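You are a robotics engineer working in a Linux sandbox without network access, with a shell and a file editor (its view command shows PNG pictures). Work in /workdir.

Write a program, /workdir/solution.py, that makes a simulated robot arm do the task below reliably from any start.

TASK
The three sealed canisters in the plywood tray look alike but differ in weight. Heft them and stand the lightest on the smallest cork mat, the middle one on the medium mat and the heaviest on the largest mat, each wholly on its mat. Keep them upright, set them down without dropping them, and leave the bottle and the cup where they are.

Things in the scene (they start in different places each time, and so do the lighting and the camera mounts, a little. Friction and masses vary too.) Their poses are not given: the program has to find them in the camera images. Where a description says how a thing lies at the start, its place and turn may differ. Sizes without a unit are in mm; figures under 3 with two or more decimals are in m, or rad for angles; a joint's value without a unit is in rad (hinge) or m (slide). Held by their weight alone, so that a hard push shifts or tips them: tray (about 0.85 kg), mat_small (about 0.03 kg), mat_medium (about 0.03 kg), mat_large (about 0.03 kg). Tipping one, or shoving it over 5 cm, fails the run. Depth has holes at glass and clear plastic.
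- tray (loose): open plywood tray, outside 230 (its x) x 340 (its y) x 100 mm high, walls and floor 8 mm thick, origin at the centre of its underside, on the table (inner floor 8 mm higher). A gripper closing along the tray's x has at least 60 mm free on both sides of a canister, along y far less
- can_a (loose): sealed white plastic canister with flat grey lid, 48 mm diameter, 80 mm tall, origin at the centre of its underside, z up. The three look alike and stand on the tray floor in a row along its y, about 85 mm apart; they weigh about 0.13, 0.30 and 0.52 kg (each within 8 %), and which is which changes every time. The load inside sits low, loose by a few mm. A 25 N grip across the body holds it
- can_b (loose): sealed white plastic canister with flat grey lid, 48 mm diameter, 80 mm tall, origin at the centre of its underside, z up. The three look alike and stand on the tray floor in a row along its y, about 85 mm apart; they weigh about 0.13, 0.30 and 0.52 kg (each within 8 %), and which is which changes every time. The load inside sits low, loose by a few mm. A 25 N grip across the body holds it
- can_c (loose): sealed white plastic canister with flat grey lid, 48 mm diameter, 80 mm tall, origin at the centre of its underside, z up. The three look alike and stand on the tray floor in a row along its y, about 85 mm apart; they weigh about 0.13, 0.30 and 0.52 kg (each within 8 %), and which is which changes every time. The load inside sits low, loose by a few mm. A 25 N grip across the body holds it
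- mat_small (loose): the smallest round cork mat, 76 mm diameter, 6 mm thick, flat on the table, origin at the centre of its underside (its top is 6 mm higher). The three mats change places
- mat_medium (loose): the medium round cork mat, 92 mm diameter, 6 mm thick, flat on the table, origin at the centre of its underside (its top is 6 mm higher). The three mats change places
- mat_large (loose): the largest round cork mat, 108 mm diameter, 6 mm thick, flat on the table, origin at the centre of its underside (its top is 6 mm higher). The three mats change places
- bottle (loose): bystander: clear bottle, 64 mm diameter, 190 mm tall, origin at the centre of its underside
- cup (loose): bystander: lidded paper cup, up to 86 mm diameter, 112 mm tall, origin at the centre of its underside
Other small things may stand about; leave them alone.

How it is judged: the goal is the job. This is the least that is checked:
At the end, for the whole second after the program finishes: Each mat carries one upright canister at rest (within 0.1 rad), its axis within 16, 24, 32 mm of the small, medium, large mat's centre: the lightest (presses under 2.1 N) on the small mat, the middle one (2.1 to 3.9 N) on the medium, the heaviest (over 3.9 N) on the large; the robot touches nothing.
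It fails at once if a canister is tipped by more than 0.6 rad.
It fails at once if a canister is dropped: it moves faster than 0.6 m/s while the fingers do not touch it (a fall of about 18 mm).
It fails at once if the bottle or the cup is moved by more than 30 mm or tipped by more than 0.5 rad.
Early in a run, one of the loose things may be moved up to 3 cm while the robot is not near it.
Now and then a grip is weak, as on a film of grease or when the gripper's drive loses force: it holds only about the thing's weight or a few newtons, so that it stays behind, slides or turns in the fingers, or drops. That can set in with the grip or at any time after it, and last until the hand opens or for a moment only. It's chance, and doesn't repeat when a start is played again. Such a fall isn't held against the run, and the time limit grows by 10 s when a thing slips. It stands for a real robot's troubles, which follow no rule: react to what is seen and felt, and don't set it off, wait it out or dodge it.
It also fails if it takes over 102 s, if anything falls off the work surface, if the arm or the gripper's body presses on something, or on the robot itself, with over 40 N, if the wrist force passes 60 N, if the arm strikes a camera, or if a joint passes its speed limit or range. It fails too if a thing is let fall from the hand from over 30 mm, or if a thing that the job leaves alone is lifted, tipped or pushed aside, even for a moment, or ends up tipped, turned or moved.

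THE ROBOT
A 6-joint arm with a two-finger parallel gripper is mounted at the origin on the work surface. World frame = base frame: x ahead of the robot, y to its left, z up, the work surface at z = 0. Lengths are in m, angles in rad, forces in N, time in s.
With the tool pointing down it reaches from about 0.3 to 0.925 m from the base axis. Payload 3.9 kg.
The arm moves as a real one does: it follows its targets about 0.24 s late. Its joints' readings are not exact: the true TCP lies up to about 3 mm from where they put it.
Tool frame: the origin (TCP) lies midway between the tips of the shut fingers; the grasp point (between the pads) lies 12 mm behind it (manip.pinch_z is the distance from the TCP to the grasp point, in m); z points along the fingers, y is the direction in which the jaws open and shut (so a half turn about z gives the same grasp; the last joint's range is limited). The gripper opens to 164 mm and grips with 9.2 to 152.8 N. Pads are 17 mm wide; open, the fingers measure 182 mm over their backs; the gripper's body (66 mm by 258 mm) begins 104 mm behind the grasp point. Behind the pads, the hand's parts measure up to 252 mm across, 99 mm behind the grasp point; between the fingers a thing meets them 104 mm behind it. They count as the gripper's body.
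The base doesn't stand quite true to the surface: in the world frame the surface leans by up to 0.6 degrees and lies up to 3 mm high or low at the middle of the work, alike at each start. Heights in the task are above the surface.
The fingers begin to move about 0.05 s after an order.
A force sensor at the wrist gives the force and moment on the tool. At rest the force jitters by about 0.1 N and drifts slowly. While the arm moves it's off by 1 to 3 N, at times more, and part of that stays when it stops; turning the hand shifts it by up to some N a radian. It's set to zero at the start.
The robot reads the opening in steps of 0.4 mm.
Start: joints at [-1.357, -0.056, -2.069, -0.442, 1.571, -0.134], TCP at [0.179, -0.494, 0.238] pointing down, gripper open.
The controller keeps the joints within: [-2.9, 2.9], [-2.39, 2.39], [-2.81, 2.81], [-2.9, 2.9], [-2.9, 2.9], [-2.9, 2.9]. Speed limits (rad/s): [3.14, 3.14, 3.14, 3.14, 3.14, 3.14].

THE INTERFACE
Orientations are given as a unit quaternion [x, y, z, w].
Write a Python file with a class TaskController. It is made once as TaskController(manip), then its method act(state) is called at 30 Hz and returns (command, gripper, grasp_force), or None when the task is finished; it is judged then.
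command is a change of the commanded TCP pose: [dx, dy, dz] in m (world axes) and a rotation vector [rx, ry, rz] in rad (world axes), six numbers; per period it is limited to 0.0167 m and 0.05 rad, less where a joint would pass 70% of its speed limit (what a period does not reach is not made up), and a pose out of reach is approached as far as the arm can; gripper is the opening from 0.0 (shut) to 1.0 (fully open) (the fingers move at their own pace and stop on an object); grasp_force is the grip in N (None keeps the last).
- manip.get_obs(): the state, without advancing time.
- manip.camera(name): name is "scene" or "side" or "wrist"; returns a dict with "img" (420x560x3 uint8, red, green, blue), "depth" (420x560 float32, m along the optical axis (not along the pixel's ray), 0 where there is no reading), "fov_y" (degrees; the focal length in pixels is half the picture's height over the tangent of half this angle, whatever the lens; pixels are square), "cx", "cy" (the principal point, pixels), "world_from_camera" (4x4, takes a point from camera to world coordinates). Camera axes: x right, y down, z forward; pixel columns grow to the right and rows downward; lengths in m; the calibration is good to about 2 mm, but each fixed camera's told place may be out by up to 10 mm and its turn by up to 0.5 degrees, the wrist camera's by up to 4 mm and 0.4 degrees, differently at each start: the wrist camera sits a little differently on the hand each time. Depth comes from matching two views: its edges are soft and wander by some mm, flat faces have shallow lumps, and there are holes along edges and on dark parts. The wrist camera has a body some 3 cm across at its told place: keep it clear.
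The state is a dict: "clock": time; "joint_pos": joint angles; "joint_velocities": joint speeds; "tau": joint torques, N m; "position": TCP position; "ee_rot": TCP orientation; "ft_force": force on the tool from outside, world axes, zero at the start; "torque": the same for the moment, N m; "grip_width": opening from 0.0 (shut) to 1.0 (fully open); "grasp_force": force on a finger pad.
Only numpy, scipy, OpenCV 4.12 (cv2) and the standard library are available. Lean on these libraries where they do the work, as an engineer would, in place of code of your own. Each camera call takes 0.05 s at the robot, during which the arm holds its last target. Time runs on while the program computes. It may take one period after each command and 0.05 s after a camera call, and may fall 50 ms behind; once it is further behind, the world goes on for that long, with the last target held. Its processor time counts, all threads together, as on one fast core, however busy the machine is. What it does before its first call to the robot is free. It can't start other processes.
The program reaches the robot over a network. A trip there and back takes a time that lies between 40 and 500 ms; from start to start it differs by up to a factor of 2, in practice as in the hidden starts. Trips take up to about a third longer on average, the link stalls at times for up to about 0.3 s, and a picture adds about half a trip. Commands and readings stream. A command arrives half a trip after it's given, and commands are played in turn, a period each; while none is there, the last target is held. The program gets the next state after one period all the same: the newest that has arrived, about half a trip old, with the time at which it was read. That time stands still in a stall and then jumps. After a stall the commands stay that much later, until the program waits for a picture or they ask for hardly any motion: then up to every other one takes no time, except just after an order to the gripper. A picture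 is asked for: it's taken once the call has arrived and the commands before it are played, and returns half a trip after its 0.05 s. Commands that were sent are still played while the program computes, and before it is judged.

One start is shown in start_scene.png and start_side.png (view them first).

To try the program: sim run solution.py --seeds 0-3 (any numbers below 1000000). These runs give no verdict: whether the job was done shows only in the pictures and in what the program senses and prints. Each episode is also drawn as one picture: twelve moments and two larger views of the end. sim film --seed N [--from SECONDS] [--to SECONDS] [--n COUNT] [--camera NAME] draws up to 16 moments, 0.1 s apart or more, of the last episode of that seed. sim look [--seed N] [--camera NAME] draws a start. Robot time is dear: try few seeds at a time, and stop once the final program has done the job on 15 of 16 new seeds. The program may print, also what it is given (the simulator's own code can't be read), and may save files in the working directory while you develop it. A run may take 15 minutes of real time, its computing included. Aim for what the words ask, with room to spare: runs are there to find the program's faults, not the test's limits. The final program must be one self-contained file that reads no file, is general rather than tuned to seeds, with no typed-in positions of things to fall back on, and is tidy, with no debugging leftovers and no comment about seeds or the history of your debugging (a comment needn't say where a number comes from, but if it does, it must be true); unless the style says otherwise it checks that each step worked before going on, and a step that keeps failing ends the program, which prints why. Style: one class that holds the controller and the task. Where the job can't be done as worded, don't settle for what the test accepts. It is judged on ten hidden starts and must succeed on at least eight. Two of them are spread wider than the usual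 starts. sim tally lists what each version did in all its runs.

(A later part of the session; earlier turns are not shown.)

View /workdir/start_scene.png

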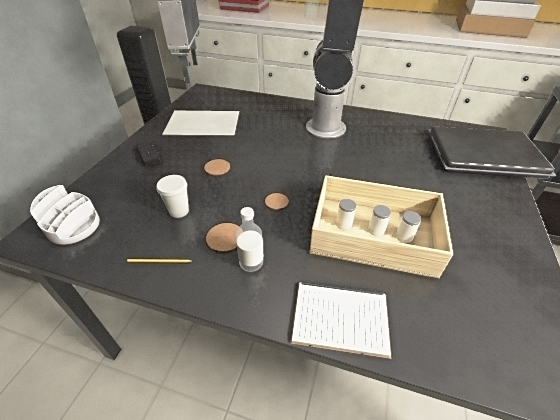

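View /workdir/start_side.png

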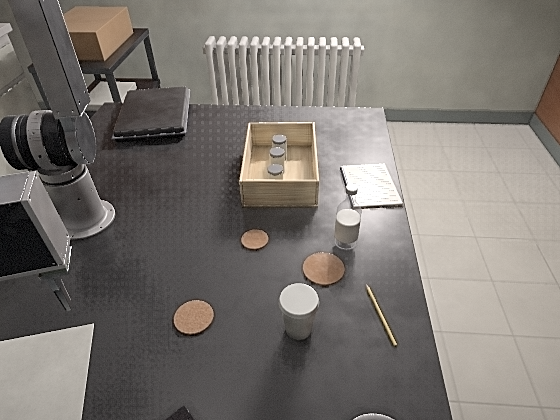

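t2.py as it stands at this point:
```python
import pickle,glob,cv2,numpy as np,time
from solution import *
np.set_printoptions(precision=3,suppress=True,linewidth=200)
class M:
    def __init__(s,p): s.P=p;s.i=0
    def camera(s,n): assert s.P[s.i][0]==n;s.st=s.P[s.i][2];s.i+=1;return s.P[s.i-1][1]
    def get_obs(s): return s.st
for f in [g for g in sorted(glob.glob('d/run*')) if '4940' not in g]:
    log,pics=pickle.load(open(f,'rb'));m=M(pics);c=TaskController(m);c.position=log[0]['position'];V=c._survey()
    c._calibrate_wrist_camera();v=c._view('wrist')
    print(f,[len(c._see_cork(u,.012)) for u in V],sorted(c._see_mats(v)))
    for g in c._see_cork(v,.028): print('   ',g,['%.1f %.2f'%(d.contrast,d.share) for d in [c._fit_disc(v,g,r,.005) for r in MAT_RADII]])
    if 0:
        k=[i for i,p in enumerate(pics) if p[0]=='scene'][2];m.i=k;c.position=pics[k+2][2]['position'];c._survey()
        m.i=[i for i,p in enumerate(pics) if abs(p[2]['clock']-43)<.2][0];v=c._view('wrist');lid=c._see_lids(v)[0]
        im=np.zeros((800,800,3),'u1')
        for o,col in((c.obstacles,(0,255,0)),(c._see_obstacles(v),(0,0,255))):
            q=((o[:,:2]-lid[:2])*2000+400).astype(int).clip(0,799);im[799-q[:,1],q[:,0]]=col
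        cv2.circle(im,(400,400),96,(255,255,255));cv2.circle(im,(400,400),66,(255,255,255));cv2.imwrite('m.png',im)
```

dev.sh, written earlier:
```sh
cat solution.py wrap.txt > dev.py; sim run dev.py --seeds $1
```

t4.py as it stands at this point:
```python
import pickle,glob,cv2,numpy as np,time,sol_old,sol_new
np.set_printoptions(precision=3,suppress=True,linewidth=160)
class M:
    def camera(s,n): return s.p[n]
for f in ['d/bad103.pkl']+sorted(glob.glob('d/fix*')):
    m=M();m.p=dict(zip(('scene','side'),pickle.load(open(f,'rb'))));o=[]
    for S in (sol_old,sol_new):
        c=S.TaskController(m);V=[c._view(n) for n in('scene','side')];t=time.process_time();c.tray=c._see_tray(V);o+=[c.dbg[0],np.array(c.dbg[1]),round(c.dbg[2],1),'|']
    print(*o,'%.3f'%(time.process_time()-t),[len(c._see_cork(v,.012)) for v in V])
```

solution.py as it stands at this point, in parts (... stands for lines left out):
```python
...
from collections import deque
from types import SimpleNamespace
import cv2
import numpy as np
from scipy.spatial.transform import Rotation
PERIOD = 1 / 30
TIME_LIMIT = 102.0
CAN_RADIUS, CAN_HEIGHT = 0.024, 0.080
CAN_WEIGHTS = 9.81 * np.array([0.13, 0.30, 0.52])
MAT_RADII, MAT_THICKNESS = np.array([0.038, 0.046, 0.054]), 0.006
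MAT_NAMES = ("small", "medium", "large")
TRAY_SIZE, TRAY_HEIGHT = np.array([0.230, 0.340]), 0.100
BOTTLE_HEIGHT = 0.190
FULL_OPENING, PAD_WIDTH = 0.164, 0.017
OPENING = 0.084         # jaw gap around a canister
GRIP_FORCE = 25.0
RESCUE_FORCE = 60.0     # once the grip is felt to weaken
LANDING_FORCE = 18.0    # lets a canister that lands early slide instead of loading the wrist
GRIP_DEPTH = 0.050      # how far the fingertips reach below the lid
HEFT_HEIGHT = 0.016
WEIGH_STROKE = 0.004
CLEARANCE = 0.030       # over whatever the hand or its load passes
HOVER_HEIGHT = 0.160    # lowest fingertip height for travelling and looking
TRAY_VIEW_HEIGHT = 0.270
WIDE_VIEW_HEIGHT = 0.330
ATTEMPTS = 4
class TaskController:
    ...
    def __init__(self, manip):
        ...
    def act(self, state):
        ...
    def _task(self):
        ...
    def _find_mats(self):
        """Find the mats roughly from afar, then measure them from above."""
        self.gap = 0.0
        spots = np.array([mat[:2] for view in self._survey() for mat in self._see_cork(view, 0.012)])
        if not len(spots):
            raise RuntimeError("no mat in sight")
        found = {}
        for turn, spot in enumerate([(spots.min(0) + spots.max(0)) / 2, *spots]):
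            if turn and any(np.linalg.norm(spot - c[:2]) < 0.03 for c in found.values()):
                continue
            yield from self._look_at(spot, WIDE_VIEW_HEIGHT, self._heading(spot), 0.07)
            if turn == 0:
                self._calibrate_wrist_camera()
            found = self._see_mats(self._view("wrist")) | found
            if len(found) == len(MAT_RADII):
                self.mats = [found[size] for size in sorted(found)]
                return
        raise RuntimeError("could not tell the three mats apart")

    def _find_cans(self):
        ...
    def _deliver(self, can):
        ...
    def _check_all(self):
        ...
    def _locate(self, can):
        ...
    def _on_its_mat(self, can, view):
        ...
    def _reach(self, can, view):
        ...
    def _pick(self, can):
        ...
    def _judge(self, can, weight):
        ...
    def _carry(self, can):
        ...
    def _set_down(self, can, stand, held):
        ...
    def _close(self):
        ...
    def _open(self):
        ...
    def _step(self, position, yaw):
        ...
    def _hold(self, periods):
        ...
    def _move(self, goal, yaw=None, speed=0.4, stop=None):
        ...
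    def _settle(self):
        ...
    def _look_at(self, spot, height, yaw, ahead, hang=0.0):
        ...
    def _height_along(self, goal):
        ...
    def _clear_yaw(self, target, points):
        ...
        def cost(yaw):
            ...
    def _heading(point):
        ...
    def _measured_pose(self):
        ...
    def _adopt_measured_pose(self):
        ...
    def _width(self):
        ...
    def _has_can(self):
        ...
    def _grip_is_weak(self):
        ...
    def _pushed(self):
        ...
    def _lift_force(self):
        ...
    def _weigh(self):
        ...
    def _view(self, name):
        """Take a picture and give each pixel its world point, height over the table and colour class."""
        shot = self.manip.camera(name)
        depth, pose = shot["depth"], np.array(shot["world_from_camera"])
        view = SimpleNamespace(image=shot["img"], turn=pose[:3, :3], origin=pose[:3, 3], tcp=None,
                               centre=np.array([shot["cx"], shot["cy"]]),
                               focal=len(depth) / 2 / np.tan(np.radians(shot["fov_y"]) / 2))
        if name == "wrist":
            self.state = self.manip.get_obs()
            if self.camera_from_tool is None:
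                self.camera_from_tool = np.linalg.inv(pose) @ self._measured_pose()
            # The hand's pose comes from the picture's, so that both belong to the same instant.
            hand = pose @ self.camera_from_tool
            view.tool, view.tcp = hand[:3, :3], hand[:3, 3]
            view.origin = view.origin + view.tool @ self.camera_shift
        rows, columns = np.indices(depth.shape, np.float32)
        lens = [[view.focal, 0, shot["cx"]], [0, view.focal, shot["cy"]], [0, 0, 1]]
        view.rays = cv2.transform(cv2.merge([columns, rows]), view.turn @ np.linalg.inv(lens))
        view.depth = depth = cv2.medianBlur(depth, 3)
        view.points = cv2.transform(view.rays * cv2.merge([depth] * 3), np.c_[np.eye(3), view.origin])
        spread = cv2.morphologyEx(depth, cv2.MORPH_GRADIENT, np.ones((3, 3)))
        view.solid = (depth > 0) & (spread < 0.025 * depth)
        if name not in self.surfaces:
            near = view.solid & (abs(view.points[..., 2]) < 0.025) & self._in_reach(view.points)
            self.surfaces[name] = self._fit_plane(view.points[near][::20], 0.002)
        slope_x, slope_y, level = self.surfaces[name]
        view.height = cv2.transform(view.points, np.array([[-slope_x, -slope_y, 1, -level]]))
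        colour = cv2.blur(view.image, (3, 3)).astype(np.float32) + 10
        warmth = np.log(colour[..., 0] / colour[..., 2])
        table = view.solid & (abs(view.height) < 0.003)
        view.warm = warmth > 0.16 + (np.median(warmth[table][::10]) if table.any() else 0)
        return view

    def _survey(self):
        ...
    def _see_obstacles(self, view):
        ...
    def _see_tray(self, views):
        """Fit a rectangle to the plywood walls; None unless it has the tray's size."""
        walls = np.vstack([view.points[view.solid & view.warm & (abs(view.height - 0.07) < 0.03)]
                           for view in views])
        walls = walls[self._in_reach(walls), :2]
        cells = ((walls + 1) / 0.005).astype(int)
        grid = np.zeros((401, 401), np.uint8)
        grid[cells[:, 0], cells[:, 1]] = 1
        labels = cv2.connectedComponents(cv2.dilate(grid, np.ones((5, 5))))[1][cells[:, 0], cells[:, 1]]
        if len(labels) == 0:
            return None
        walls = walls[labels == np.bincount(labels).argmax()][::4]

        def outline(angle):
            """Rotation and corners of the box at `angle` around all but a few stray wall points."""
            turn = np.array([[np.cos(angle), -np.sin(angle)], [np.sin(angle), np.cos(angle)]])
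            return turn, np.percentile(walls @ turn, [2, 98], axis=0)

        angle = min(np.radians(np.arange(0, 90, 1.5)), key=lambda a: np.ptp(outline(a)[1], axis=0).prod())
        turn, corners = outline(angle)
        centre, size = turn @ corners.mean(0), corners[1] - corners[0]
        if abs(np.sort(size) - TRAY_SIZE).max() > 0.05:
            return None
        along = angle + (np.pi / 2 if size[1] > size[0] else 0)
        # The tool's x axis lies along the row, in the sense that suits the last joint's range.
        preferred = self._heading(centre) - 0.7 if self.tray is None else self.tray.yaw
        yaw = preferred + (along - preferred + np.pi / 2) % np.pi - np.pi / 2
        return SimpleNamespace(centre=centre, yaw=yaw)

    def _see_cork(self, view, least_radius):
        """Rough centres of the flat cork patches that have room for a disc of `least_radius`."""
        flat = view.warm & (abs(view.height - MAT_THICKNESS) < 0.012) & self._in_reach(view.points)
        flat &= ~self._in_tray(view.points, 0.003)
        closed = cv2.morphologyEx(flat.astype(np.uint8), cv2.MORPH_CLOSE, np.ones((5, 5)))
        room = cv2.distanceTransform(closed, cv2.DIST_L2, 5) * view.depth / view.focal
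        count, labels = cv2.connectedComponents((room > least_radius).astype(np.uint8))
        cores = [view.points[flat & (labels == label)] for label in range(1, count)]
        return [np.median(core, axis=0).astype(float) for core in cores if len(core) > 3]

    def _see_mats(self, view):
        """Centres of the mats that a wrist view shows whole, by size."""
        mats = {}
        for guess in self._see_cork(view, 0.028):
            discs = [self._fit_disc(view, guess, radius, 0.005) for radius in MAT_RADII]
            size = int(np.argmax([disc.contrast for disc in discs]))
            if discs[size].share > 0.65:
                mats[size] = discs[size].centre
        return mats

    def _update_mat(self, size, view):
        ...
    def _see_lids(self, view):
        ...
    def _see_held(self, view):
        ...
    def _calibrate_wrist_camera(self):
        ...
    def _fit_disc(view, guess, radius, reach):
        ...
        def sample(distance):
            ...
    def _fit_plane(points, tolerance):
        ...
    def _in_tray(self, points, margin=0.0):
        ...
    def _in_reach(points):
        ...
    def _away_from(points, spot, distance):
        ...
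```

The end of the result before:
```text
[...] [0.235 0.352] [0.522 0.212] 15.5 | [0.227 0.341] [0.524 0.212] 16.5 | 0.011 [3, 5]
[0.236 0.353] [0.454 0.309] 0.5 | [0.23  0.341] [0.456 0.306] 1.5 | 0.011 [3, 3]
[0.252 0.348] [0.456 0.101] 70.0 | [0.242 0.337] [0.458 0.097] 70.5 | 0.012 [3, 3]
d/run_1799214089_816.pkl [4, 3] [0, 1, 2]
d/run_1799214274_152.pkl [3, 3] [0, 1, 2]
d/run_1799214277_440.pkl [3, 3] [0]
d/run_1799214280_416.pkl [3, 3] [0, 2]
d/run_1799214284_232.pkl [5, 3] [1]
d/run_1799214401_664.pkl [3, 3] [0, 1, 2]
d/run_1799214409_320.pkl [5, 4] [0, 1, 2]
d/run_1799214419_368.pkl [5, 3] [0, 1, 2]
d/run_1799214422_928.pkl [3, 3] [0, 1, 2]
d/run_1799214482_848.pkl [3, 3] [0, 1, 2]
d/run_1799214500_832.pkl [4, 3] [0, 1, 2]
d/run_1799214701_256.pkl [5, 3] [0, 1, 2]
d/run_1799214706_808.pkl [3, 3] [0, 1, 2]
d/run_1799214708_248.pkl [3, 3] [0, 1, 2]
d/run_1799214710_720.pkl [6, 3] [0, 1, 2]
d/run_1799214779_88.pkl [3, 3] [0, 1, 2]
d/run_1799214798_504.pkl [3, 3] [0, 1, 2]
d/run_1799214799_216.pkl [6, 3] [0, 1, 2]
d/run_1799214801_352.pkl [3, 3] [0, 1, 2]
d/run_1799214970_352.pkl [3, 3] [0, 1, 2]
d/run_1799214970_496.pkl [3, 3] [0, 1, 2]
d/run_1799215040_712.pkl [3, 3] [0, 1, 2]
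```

```bash
cd /workdir; cat > t5.py <<'E'
import pickle,glob,cv2,numpy as np
from solution import *
np.set_printoptions(precision=2,suppress=True,linewidth=200)
class M:
    def camera(s,n): return s.p[n]
for f in ['d/bad103.pkl']+sorted(glob.glob('d/fix*')):
    m=M();m.p=dict(zip(('scene','side'),pickle.load(open(f,'rb'))))
    c=TaskController(m);c.position=np.array([.18,-.49,.24]);V=c._survey();C=[c._see_cork(v,.012) for v in V]
    if max(map(len,C))>3 or len(C[1])<3: print(c.tray.centre,*[[(a[:2],int(c._in_tray(a,.03))) for a in k] for k in C],sep='\n    ')
E
python3 t5.py | sed 's/array//g' | head -60
```

```text
[0.4  0.27]
    [(([ 0.46, -0.31]), 0), (([ 0.46, -0.16]), 0), (([ 0.58, -0.22]), 0), (([ 0.82, -0.26]), 0), (([ 0.84, -0.32]), 0)]
    [(([ 0.45, -0.15]), 0), (([ 0.56, -0.21]), 0), (([ 0.44, -0.3 ]), 0)]
[0.5  0.12]
    [(([ 0.4 , -0.26]), 0), (([ 0.46, -0.14]), 0), (([ 0.55, -0.15]), 0), (([ 0.6 , -0.21]), 0)]
    [(([ 0.47, -0.14]), 0), (([ 0.59, -0.18]), 0), (([ 0.41, -0.27]), 0)]
[0.46 0.29]
    [(([ 0.48, -0.16]), 0), (([ 0.57, -0.31]), 0), (([ 0.83, -0.25]), 0), (([ 0.86, -0.35]), 0), (([ 0.85, -0.32]), 0)]
    [(([ 0.5 , -0.14]), 0), (([ 0.4 , -0.22]), 0), (([ 0.57, -0.32]), 0)]
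[0.54 0.32]
    [(([ 0.55, -0.4 ]), 0), (([ 0.44, -0.06]), 0), (([ 0.52, -0.15]), 0), (([ 0.85, -0.33]), 0), (([ 0.83, -0.24]), 0)]
    [(([ 0.43, -0.06]), 0), (([ 0.5 , -0.16]), 0), (([ 0.54, -0.4 ]), 0)]
[0.48 0.25]
    [(([ 0.38, -0.2 ]), 0), (([ 0.47, -0.33]), 0), (([ 0.55, -0.19]), 0), (([0.56, 0.41]), 1), (([ 0.84, -0.31]), 0)]
    [(([0.32, 0.29]), 1), (([ 0.37, -0.2 ]), 0), (([ 0.54, -0.18]), 0), (([ 0.47, -0.34]), 0)]
[0.51 0.28]
    [(([ 0.44, -0.3 ]), 0), (([ 0.48, -0.18]), 0), (([ 0.64, -0.1 ]), 0), (([ 0.68, -0.16]), 0), (([0.63, 0.23]), 1)]
    [(([ 0.66, -0.12]), 0), (([ 0.47, -0.18]), 0), (([ 0.42, -0.31]), 0)]
[0.45 0.14]
    [(([ 0.57, -0.41]), 0), (([ 0.56, -0.21]), 0), (([ 0.69, -0.26]), 0), (([ 0.86, -0.34]), 0)]
    [(([ 0.54, -0.21]), 0), (([ 0.66, -0.24]), 0), (([ 0.57, -0.43]), 0)]
[0.46 0.32]
    [(([ 0.39, -0.29]), 0), (([ 0.54, -0.31]), 0), (([ 0.57, -0.13]), 0), (([ 0.6 , -0.21]), 0)]
    [(([ 0.6 , -0.17]), 0), (([ 0.4, -0.3]), 0), (([ 0.55, -0.32]), 0)]
[0.53 0.14]
    [(([ 0.6 , -0.33]), 0), (([ 0.56, -0.16]), 0), (([ 0.82, -0.24]), 0), (([ 0.84, -0.28]), 0)]
    [(([ 0.56, -0.17]), 0), (([ 0.65, -0.29]), 0), (([ 0.56, -0.38]), 0)]
[0.53 0.13]
    [(([ 0.41, -0.13]), 0), (([ 0.53, -0.39]), 0), (([ 0.51, -0.18]), 0)]
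    [(([ 0.55, -0.06]), 1), (([ 0.41, -0.12]), 0), (([ 0.51, -0.18]), 0), (([ 0.55, -0.41]), 0)]
[0.57 0.3 ]
    [(([ 0.42, -0.36]), 0), (([ 0.46, -0.14]), 0), (([ 0.86, -0.34]), 0), (([ 0.84, -0.3 ]), 0)]
    [(([ 0.5, -0.1]), 0), (([ 0.4 , -0.18]), 0), (([ 0.42, -0.36]), 0)]
[0.55 0.24]
    [(([ 0.37, -0.23]), 0), (([ 0.44, -0.4 ]), 0), (([ 0.62, -0.25]), 0), (([ 0.83, -0.28]), 0), (([ 0.85, -0.34]), 0), (([ 0.84, -0.31]), 0)]
    [(([ 0.38, -0.24]), 0), (([ 0.63, -0.26]), 0), (([ 0.45, -0.41]), 0)]
[0.48 0.24]
    [(([ 0.62, -0.23]), 0), (([ 0.52, -0.12]), 0), (([ 0.85, -0.32]), 0), (([ 0.84, -0.27]), 0)]
    [(([ 0.52, -0.16]), 0), (([ 0.63, -0.23]), 0), (([ 0.52, -0.29]), 0)]
[0.58 0.23]
    [(([ 0.53, -0.09]), 0), (([ 0.55, -0.22]), 0), (([ 0.63, -0.34]), 0), (([ 0.85, -0.33]), 0), (([ 0.82, -0.24]), 0), (([0.67, 0.37]), 1)]
    [(([ 0.52, -0.09]), 0), (([ 0.54, -0.21]), 0), (([ 0.61, -0.33]), 0)]
[0.54 0.25]
    [(([ 0.44, -0.16]), 0), (([ 0.58, -0.31]), 0), (([0.65, 0.33]), 1)]
    [(([0.35, 0.33]), 1), (([ 0.49, -0.11]), 0), (([ 0.39, -0.2 ]), 0), (([ 0.57, -0.31]), 0)]
[0.5  0.09]
    [(([ 0.39, -0.42]), 0), (([ 0.43, -0.16]), 0), (([ 0.54, -0.27]), 0), (([ 0.84, -0.31]), 0)]
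    [(([ 0.42, -0.13]), 0), (([ 0.53, -0.27]), 0), (([ 0.38, -0.42]), 0)]
[0.49 0.14]
    [(([ 0.42, -0.36]), 0), (([ 0.42, -0.12]), 0), (([ 0.56, -0.28]), 0), (([ 0.84, -0.31]), 0), (([ 0.83, -0.26]), 0)]
    [(([ 0.41, -0.11]), 0), (([ 0.57, -0.28]), 0), (([ 0.43, -0.38]), 0)]
[0.45 0.11]
    [(([ 0.54, -0.15]), 0), (([ 0.6 , -0.29]), 0), (([ 0.82, -0.23]), 0), (([ 0.84, -0.28]), 0)]
    [(([ 0.5 , -0.17]), 0), (([ 0.63, -0.16]), 0), (([ 0.59, -0.3 ]), 0)]
[0.52 0.21]
    [(([ 0.39, -0.28]), 0), (([ 0.5 , -0.08]), 0), (([ 0.55, -0.29]), 0)]
    [(([0.67, 0.32]), 0), (([0.55, 0.02]), 1), (([ 0.49, -0.09]), 0), (([ 0.38, -0.29]), 0), (([ 0.55, -0.3 ]), 0)]
```

```bash
cd /workdir; python3 - <<'E'
s=open('solution.py').read()
def rep(a,b):
    global s
    assert s.count(a)==1,a
    s=s.replace(a,b)
rep("warmth > 0.16 +","warmth > 0.19 +")
rep("self._see_cork(view, 0.012)","self._see_cork(view, 0.015)")
rep('''        return [np.median(core, axis=0).astype(float) for core in cores if len(core) > 3]
''','''        centres = [np.median(core, axis=0).astype(float) for core in cores if len(core) > 3]
        return [centre for centre in centres if not self._in_tray(centre, 0.02)]
''')
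rep("guess, radius, 0.005)","guess, radius, 0.007)")
open('solution.py','w').write(s)
open('sol_new.py','w').write(s.replace("        if abs(np.sort(size)","        self.dbg=(np.sort(size),centre,np.degrees(angle))\n        if abs(np.sort(size)"))
E
sed -i 's/\.012/.015/' t5.py t4.py t2.py; python3 t5.py | sed 's/array//g'; python3 t4.py | cut -d'|' -f2 | awk '{print $1,$2}' | sort | sed -n '1p;$p'; python3 t2.py | grep pkl | cut -d' ' -f2- | sort | uniq -c
```

```bash
cd /workdir; sim run solution.py --seeds 103 | grep -v drawn; sim run solution.py --seeds 300-307
```

```text
[0.225 0.335]
[0.242 0.337]
      2 [2, 3] [0, 1, 2]
     17 [3, 3] [0, 1, 2]
      1 [3, 3] [0, 2]
      1 [3, 3] [0]
      1 [3, 3] [1]
```

```text
seed 103: ran (68.96 s, 0.17 s of it while the program computed)
  peaks (forces smoothed over 0.04 s; joint_speed as a share of its limit): {'wrist_N': 9.94, 'joint_speed': 0.52}
  printed:
    The canister weighs 1.36 N: small mat.
    Canister stands 2.0 mm off the centre of the small mat.
    The canister weighs 5.48 N: large mat.
    Canister stands 1.3 mm off the centre of the large mat.
    The canister weighs 2.81 N: medium mat.
    Canister stands 2.1 mm off the centre of the medium mat.
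    Done: each canister stands on its mat.
1 run
seed 300: ran (63.88 s, 0.47 s of it while the program computed)
  peaks (forces smoothed over 0.04 s; joint_speed as a share of its limit): {'wrist_N': 7.99, 'joint_speed': 0.39}
  printed:
    The canister weighs 5.23 N: large mat.
    Canister stands 1.1 mm off the centre of the large mat.
    The canister weighs 1.29 N: small mat.
    Canister stands 1.1 mm off the centre of the small mat.
    The canister weighs 2.75 N: medium mat.
    Canister stands 0.5 mm off the centre of the medium mat.
    Done: each canister stands on its mat.
seed 301: ran (65.33 s, 0.23 s of it while the program computed)
  peaks (forces smoothed over 0.04 s; joint_speed as a share of its limit): {'wrist_N': 9.09, 'joint_speed': 0.44}
  printed:
    The canister weighs 1.37 N: small mat.
    Canister stands 0.3 mm off the centre of the small mat.
    The canister weighs 2.92 N: medium mat.
    Canister stands 0.4 mm off the centre of the medium mat.
    The canister weighs 5.04 N: large mat.
    Canister stands 1.2 mm off the centre of the large mat.
    Done: each canister stands on its mat.
seed 302: ran (71.22 s, 0.41 s of it while the program computed)
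  peaks (forces smoothed over 0.04 s; joint_speed as a share of its limit): {'wrist_N': 15.5, 'joint_speed': 0.44}
  printed:
    The canister weighs 5.10 N: large mat.
    Canister stands 1.0 mm off the centre of the large mat.
    The canister weighs 2.90 N: medium mat.
    Canister stands 2.5 mm off the centre of the medium mat.
    The canister weighs 1.30 N: small mat.
    Canister stands 0.5 mm off the centre of the small mat.
    Done: each canister stands on its mat.
seed 303: ran (63.84 s, 0.35 s of it while the program computed)
  peaks (forces smoothed over 0.04 s; joint_speed as a share of its limit): {'wrist_N': 9.61, 'joint_speed': 0.53}
  printed:
    The canister weighs 1.05 N: small mat.
    Canister stands 1.8 mm off the centre of the small mat.
    The canister weighs 5.01 N: large mat.
    Canister stands 1.6 mm off the centre of the large mat.
    The canister weighs 3.12 N: medium mat.
    Canister stands 3.5 mm off the centre of the medium mat.
    Done: each canister stands on its mat.
seed 304: ran (64.87 s, 0.18 s of it while the program computed)
  peaks (forces smoothed over 0.04 s; joint_speed as a share of its limit): {'wrist_N': 10.88, 'joint_speed': 0.48}
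  printed:
    The canister weighs 5.03 N: large mat.
    Canister stands 0.9 mm off the centre of the large mat.
    The canister weighs 2.83 N: medium mat.
    Canister stands 1.3 mm off the centre of the medium mat.
    The canister weighs 1.47 N: small mat.
    Canister stands 1.2 mm off the centre of the small mat.
    Done: each canister stands on its mat.
seed 305: ran (69.47 s, 0.28 s of it while the program computed)
  peaks (forces smoothed over 0.04 s; joint_speed as a share of its limit): {'wrist_N': 14.43, 'joint_speed': 0.5}
  printed:
    The canister weighs 3.13 N: medium mat.
    Canister stands 2.9 mm off the centre of the medium mat.
    The canister weighs 1.66 N: small mat.
    Canister stands 2.1 mm off the centre of the small mat.
    The canister weighs 4.71 N: large mat.
    Canister stands 1.5 mm off the centre of the large mat.
    Done: each canister stands on its mat.
seed 306: ran (69.83 s, 0.44 s of it while the program computed)
  peaks (forces smoothed over 0.04 s; joint_speed as a share of its limit): {'wrist_N': 11.09, 'joint_speed': 0.41}
  printed:
    The canister weighs 5.64 N: large mat.
    Canister stands 0.8 mm off the centre of the large mat.
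    The canister weighs 3.04 N: medium mat.
    Canister stands 1.7 mm off the centre of the medium mat.
    The canister weighs 1.41 N: small mat.
    Canister stands 1.1 mm off the centre of the small mat.
    Done: each canister stands on its mat.
seed 307: ran (70.36 s, 0.39 s of it while the program computed)
  peaks (forces smoothed over 0.04 s; joint_speed as a share of its limit): {'wrist_N': 12.03, 'joint_speed': 0.38}
  printed:
    The canister weighs 3.16 N: medium mat.
    Canister stands 1.9 mm off the centre of the medium mat.
    The canister weighs 1.34 N: small mat.
    Canister stands 0.9 mm off the centre of the small mat.
    The canister weighs 4.73 N: large mat.
    Canister stands 1.6 mm off the centre of the large mat.
    Done: each canister stands on its mat.
seed 300 drawn, picture: /workdir/pics/film_84_300.png
seed 301 drawn, picture: /workdir/pics/film_84_301.png
seed 302 drawn, picture: /workdir/pics/film_84_302.png
seed 303 drawn, picture: /workdir/pics/film_84_303.png
seed 304 drawn, picture: /workdir/pics/film_84_304.png
seed 305 drawn, picture: /workdir/pics/film_84_305.png
seed 306 drawn, picture: /workdir/pics/film_84_306.png
seed 307 drawn, picture: /workdir/pics/film_84_307.png
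8 run
```

```bash
cd /workdir; sim run solution.py --seeds 308-315 | grep -v drawn; sim tally; python3 -c "
import cv2,glob,numpy as np
I=[cv2.imread(glob.glob(f'pics/film_*_{s}.png')[0])[675:,600:] for s in range(300,316)]
I=[cv2.putText(cv2.resize(i,(540,405)),str(300+k),(5,60),0,.9,(0,255,255),2) for k,i in enumerate(I)]
cv2.imwrite('m.png',np.vstack([np.hstack(I[i:i+4]) for i in range(0,16,4)]))"
```

View /workdir/m.png

```text
seed 308: ran (66.38 s, 0.22 s of it while the program computed)
  peaks (forces smoothed over 0.04 s; joint_speed as a share of its limit): {'wrist_N': 8.08, 'joint_speed': 0.5}
  printed:
    The canister weighs 3.06 N: medium mat.
    Canister stands 1.1 mm off the centre of the medium mat.
    Weak grip at the lift: the canister slipped 13 mm.
    The canister weighs 5.12 N: large mat.
    Canister stands 4.6 mm off the centre of the large mat.
    The canister weighs 1.43 N: small mat.
    Canister stands 1.3 mm off the centre of the small mat.
    Done: each canister stands on its mat.
seed 309: ran (65.28 s, 0.53 s of it while the program computed)
  peaks (forces smoothed over 0.04 s; joint_speed as a share of its limit): {'wrist_N': 9.7, 'joint_speed': 0.45}
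  printed:
    The canister weighs 3.30 N: medium mat.
    Canister stands 0.9 mm off the centre of the medium mat.
    The canister weighs 5.10 N: large mat.
    Canister stands 0.6 mm off the centre of the large mat.
    The canister weighs 1.40 N: small mat.
    Canister stands 1.0 mm off the centre of the small mat.
    Done: each canister stands on its mat.
seed 310: ran (65.4 s, 0.55 s of it while the program computed)
  peaks (forces smoothed over 0.04 s; joint_speed as a share of its limit): {'wrist_N': 11.85, 'joint_speed': 0.54}
  printed:
    The canister weighs 5.29 N: large mat.
    Canister stands 2.3 mm off the centre of the large mat.
    The canister weighs 1.19 N: small mat.
    Canister stands 1.9 mm off the centre of the small mat.
    The canister weighs 2.81 N: medium mat.
    Canister stands 1.6 mm off the centre of the medium mat.
    Done: each canister stands on its mat.
seed 311: ran (63.93 s, 0.47 s of it while the program computed)
  peaks (forces smoothed over 0.04 s; joint_speed as a share of its limit): {'wrist_N': 10.04, 'joint_speed': 0.54}
  printed:
    The canister weighs 4.90 N: large mat.
    Canister stands 1.6 mm off the centre of the large mat.
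    The canister weighs 0.94 N: small mat.
    Canister stands 1.7 mm off the centre of the small mat.
    The canister weighs 3.09 N: medium mat.
    Canister stands 1.5 mm off the centre of the medium mat.
    Done: each canister stands on its mat.
seed 312: ran (67.28 s, 0.51 s of it while the program computed)
  peaks (forces smoothed over 0.04 s; joint_speed as a share of its limit): {'wrist_N': 16.8, 'joint_speed': 0.43}
  printed:
    The canister weighs 5.11 N: large mat.
    Canister stands 2.7 mm off the centre of the large mat.
    The canister weighs 1.29 N: small mat.
    Canister stands 1.2 mm off the centre of the small mat.
    The canister weighs 2.69 N: medium mat.
    Canister stands 1.1 mm off the centre of the medium mat.
    Done: each canister stands on its mat.
seed 313: ran (73.53 s, 0.42 s of it while the program computed)
  peaks (forces smoothed over 0.04 s; joint_speed as a share of its limit): {'wrist_N': 12.1, 'joint_speed': 0.45}
  printed:
    Weak grip at the lift: the canister slipped 6 mm.
    The canister weighs 3.04 N: medium mat.
    Canister stands 2.4 mm off the centre of the medium mat.
    The canister weighs 1.22 N: small mat.
    Canister stands 1.1 mm off the centre of the small mat.
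    The canister weighs 4.81 N: large mat.
    Canister stands 1.3 mm off the centre of the large mat.
    Done: each canister stands on its mat.
seed 314: ran (68.03 s, 0.52 s of it while the program computed)
  peaks (forces smoothed over 0.04 s; joint_speed as a share of its limit): {'wrist_N': 12.35, 'joint_speed': 0.57}
  printed:
    The canister weighs 4.99 N: large mat.
    Canister stands 1.7 mm off the centre of the large mat.
    The canister weighs 3.26 N: medium mat.
    Canister stands 2.0 mm off the centre of the medium mat.
    The canister weighs 1.34 N: small mat.
    Canister stands 2.4 mm off the centre of the small mat.
    Done: each canister stands on its mat.
seed 315: ran (64.91 s, 0.47 s of it while the program computed)
  peaks (forces smoothed over 0.04 s; joint_speed as a share of its limit): {'wrist_N': 10.18, 'joint_speed': 0.44}
  printed:
    The canister weighs 2.85 N: medium mat.
    Canister stands 2.1 mm off the centre of the medium mat.
    The canister weighs 1.35 N: small mat.
    Canister stands 1.8 mm off the centre of the small mat.
    The canister weighs 5.08 N: large mat.
    Canister stands 2.2 mm off the centre of the large mat.
    Done: each canister stands on its mat.
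8 run
version 1, probe.py: 1 runs, on seeds 2; peak wrist force 1 N, highest fall 0 mm, largest shift of a thing to be left alone 0 mm
version 2, probe2.py: 43 runs, on seeds 0-11,103,200-229; peak wrist force 0 N, highest fall 0 mm, largest shift of a thing to be left alone 0 mm
version 3, dev.py: 1 runs, on seeds 2; peak wrist force 37 N, highest fall 2 mm, largest shift of a thing to be left alone 458 mm
version 4, dev.py: 4 runs, on seeds 3-6; peak wrist force 11 N, highest fall 2 mm, largest shift of a thing to be left alone 631 mm
version 5, dev.py: 6 runs, on seeds 7-12; peak wrist force 12 N, highest fall 2 mm, largest shift of a thing to be left alone 681 mm
version 6, dev.py: 8 runs, on seeds 13-20; peak wrist force 15 N, highest fall 2 mm, largest shift of a thing to be left alone 679 mm
version 7, i1.py: 1 runs, on seeds 21; peak wrist force 15 N, highest fall 2 mm, largest shift of a thing to be left alone 588 mm
version 8, i2.py: 3 runs, on seeds 22-24; peak wrist force 13 N, highest fall 98 mm, largest shift of a thing to be left alone 714 mm
version 9, solution.py: 8 runs, on seeds 100-107; peak wrist force 14 N, highest fall 2 mm, largest shift of a thing to be left alone 688 mm
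version 10, solution.py as it stands: 17 runs, on seeds 103,300-315; peak wrist force 17 N, highest fall 2 mm, largest shift of a thing to be left alone 716 mm
```

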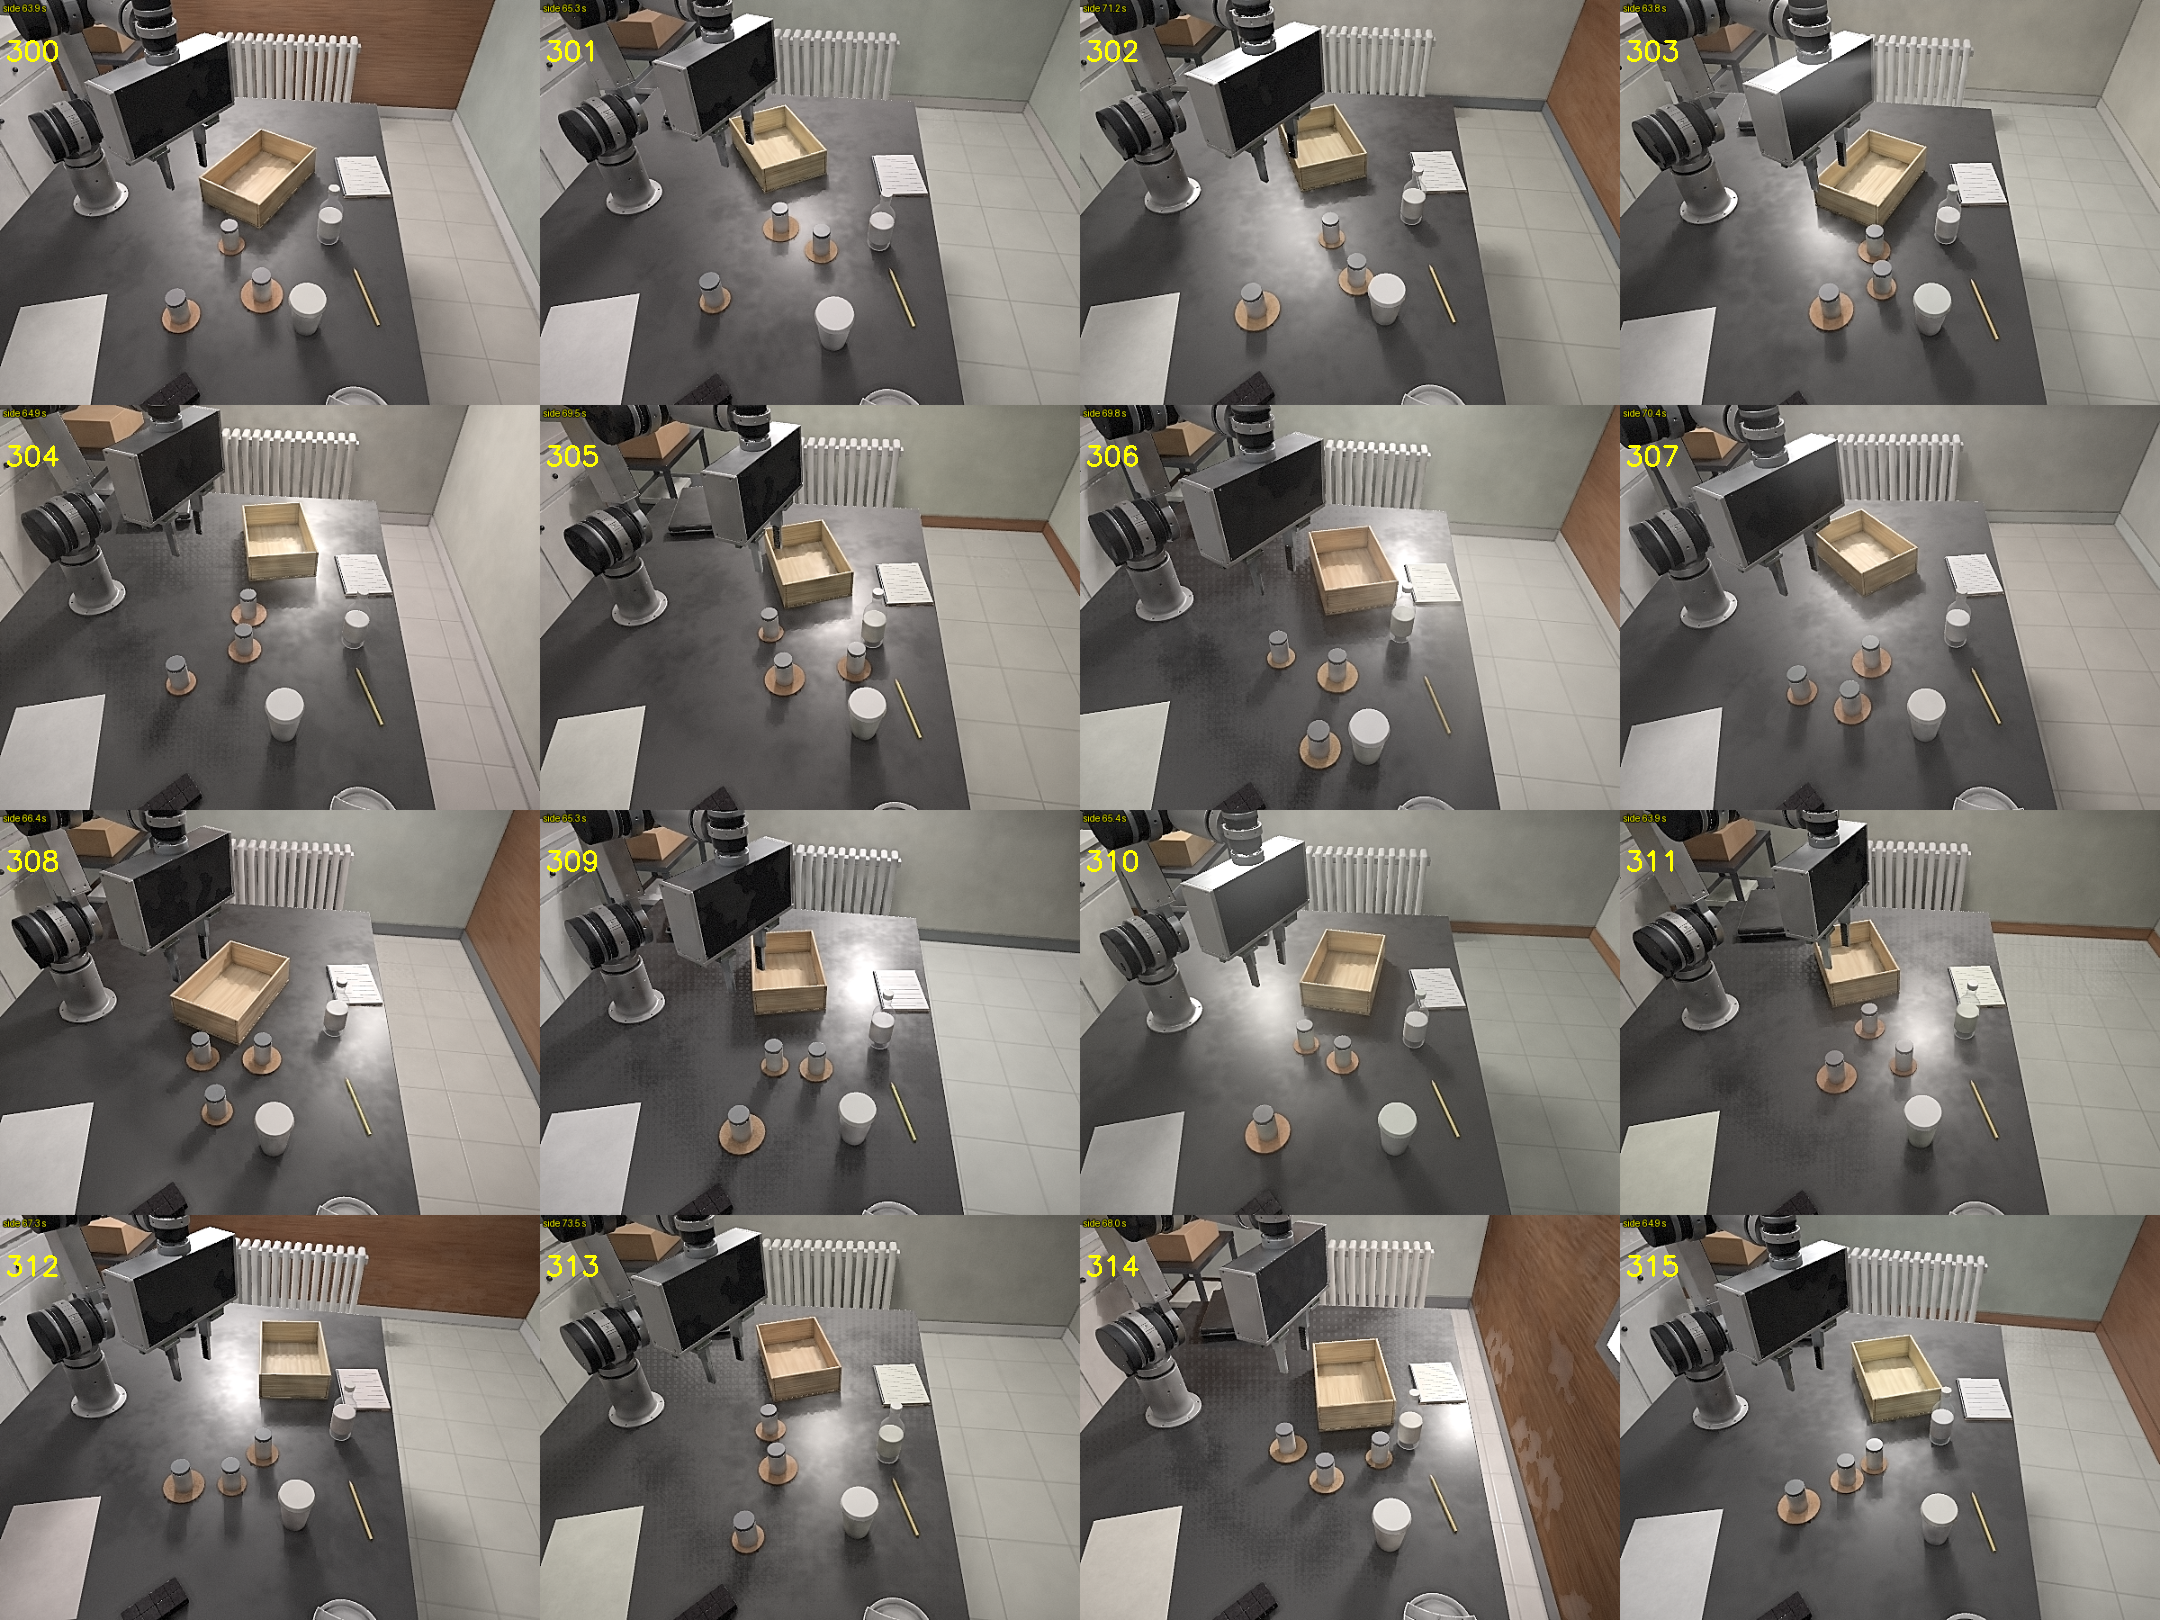

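```bash
cd /workdir; cat > t6.py <<'E'
import pickle,glob,numpy as np,cv2
V={'v3':['4089'],'v4':['4274','4277','4280','4284'],'v5':['4401','4409','4419','4422','4482','4500'],'v6':['4701','4706','4708','4710','4779','4798','4799','4801']}
for v,ids in V.items():
    best=0
    for i in ids:
        log,_=pickle.load(open(glob.glob(f'd/run_179921{i}*')[0],'rb'))
        g=np.array([l['grasp_force'] for l in log])>2;P=np.array([l['position'] for l in log])
        for a,b in zip(np.where(g[1:]&~g[:-1])[0],np.where(~g[1:]&g[:-1])[0]): best=max(best,np.linalg.norm(P[a]-P[b]))
    print(v,'longest canister transfer %.0f mm'%(best*1e3))
R=[]
for s in range(300,316):
    im=cv2.imread(glob.glob(f'pics/film_*_{s}.png')[0]);a=im[45:200,:300];b=im[495:650,900:1200]
    R.append(cv2.resize(np.dstack([cv2.cvtColor(x,6) for x in (b,b,a)]),None,fx=1.7,fy=1.7,interpolation=2))
cv2.imwrite('m.png',np.vstack([np.hstack(R[i:i+4]) for i in range(0,16,4)]))
E
python3 t6.py
```

View /workdir/m.png

```text
v3 longest canister transfer 460 mm
v4 longest canister transfer 633 mm
v5 longest canister transfer 683 mm
v6 longest canister transfer 680 mm
```

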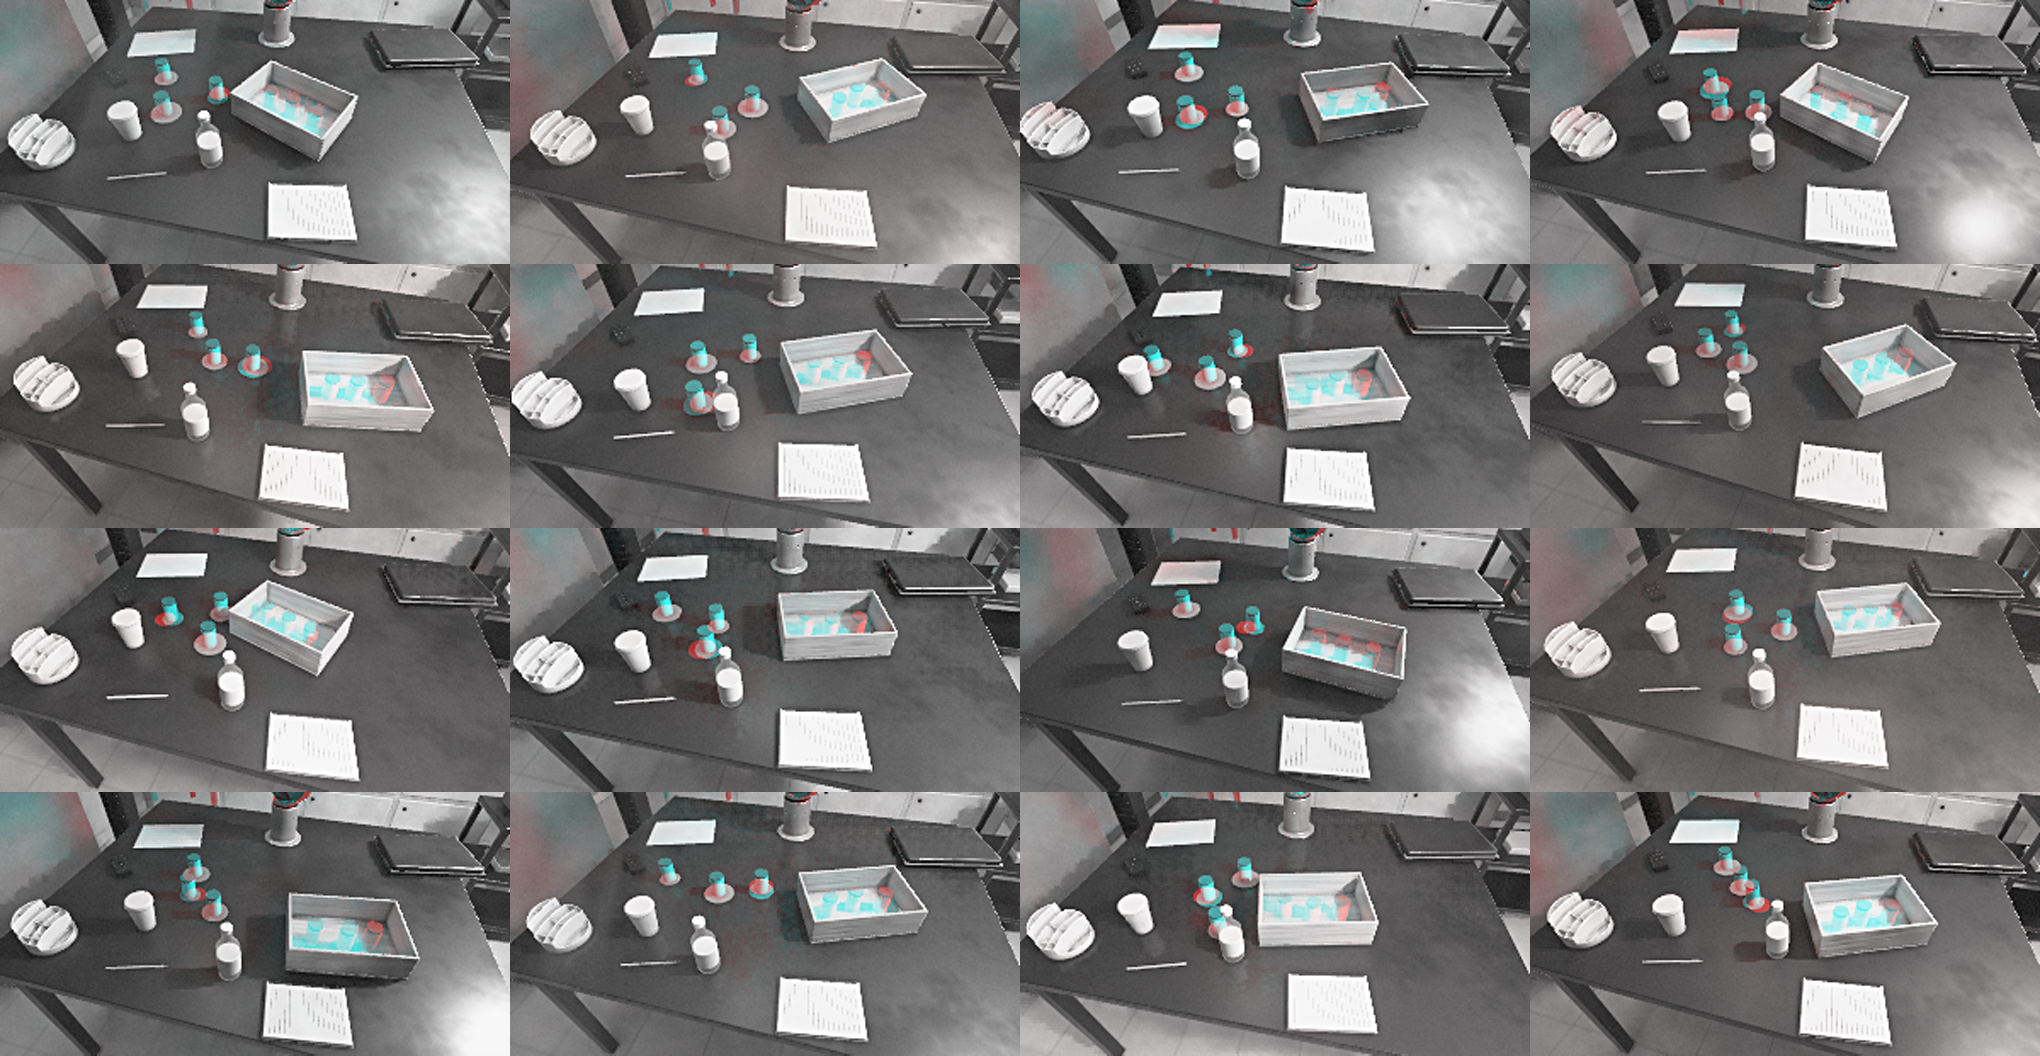

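```bash
cd /workdir; rm -rf d old __pycache__ dev.py dev.sh wrap.txt inj?.txt i?.py t?.py v.py v2.py f.py g.py pl.py probe*.py sol_old.py sol_new.py m.png w.png; ls; sim tally | tail -1
```

```text
pics
solution.py
start_scene.png
start_side.png
version 10, solution.py as it stands: 17 runs, on seeds 103,300-315; peak wrist force 17 N, highest fall 2 mm, largest shift of a thing to be left alone 716 mm
```

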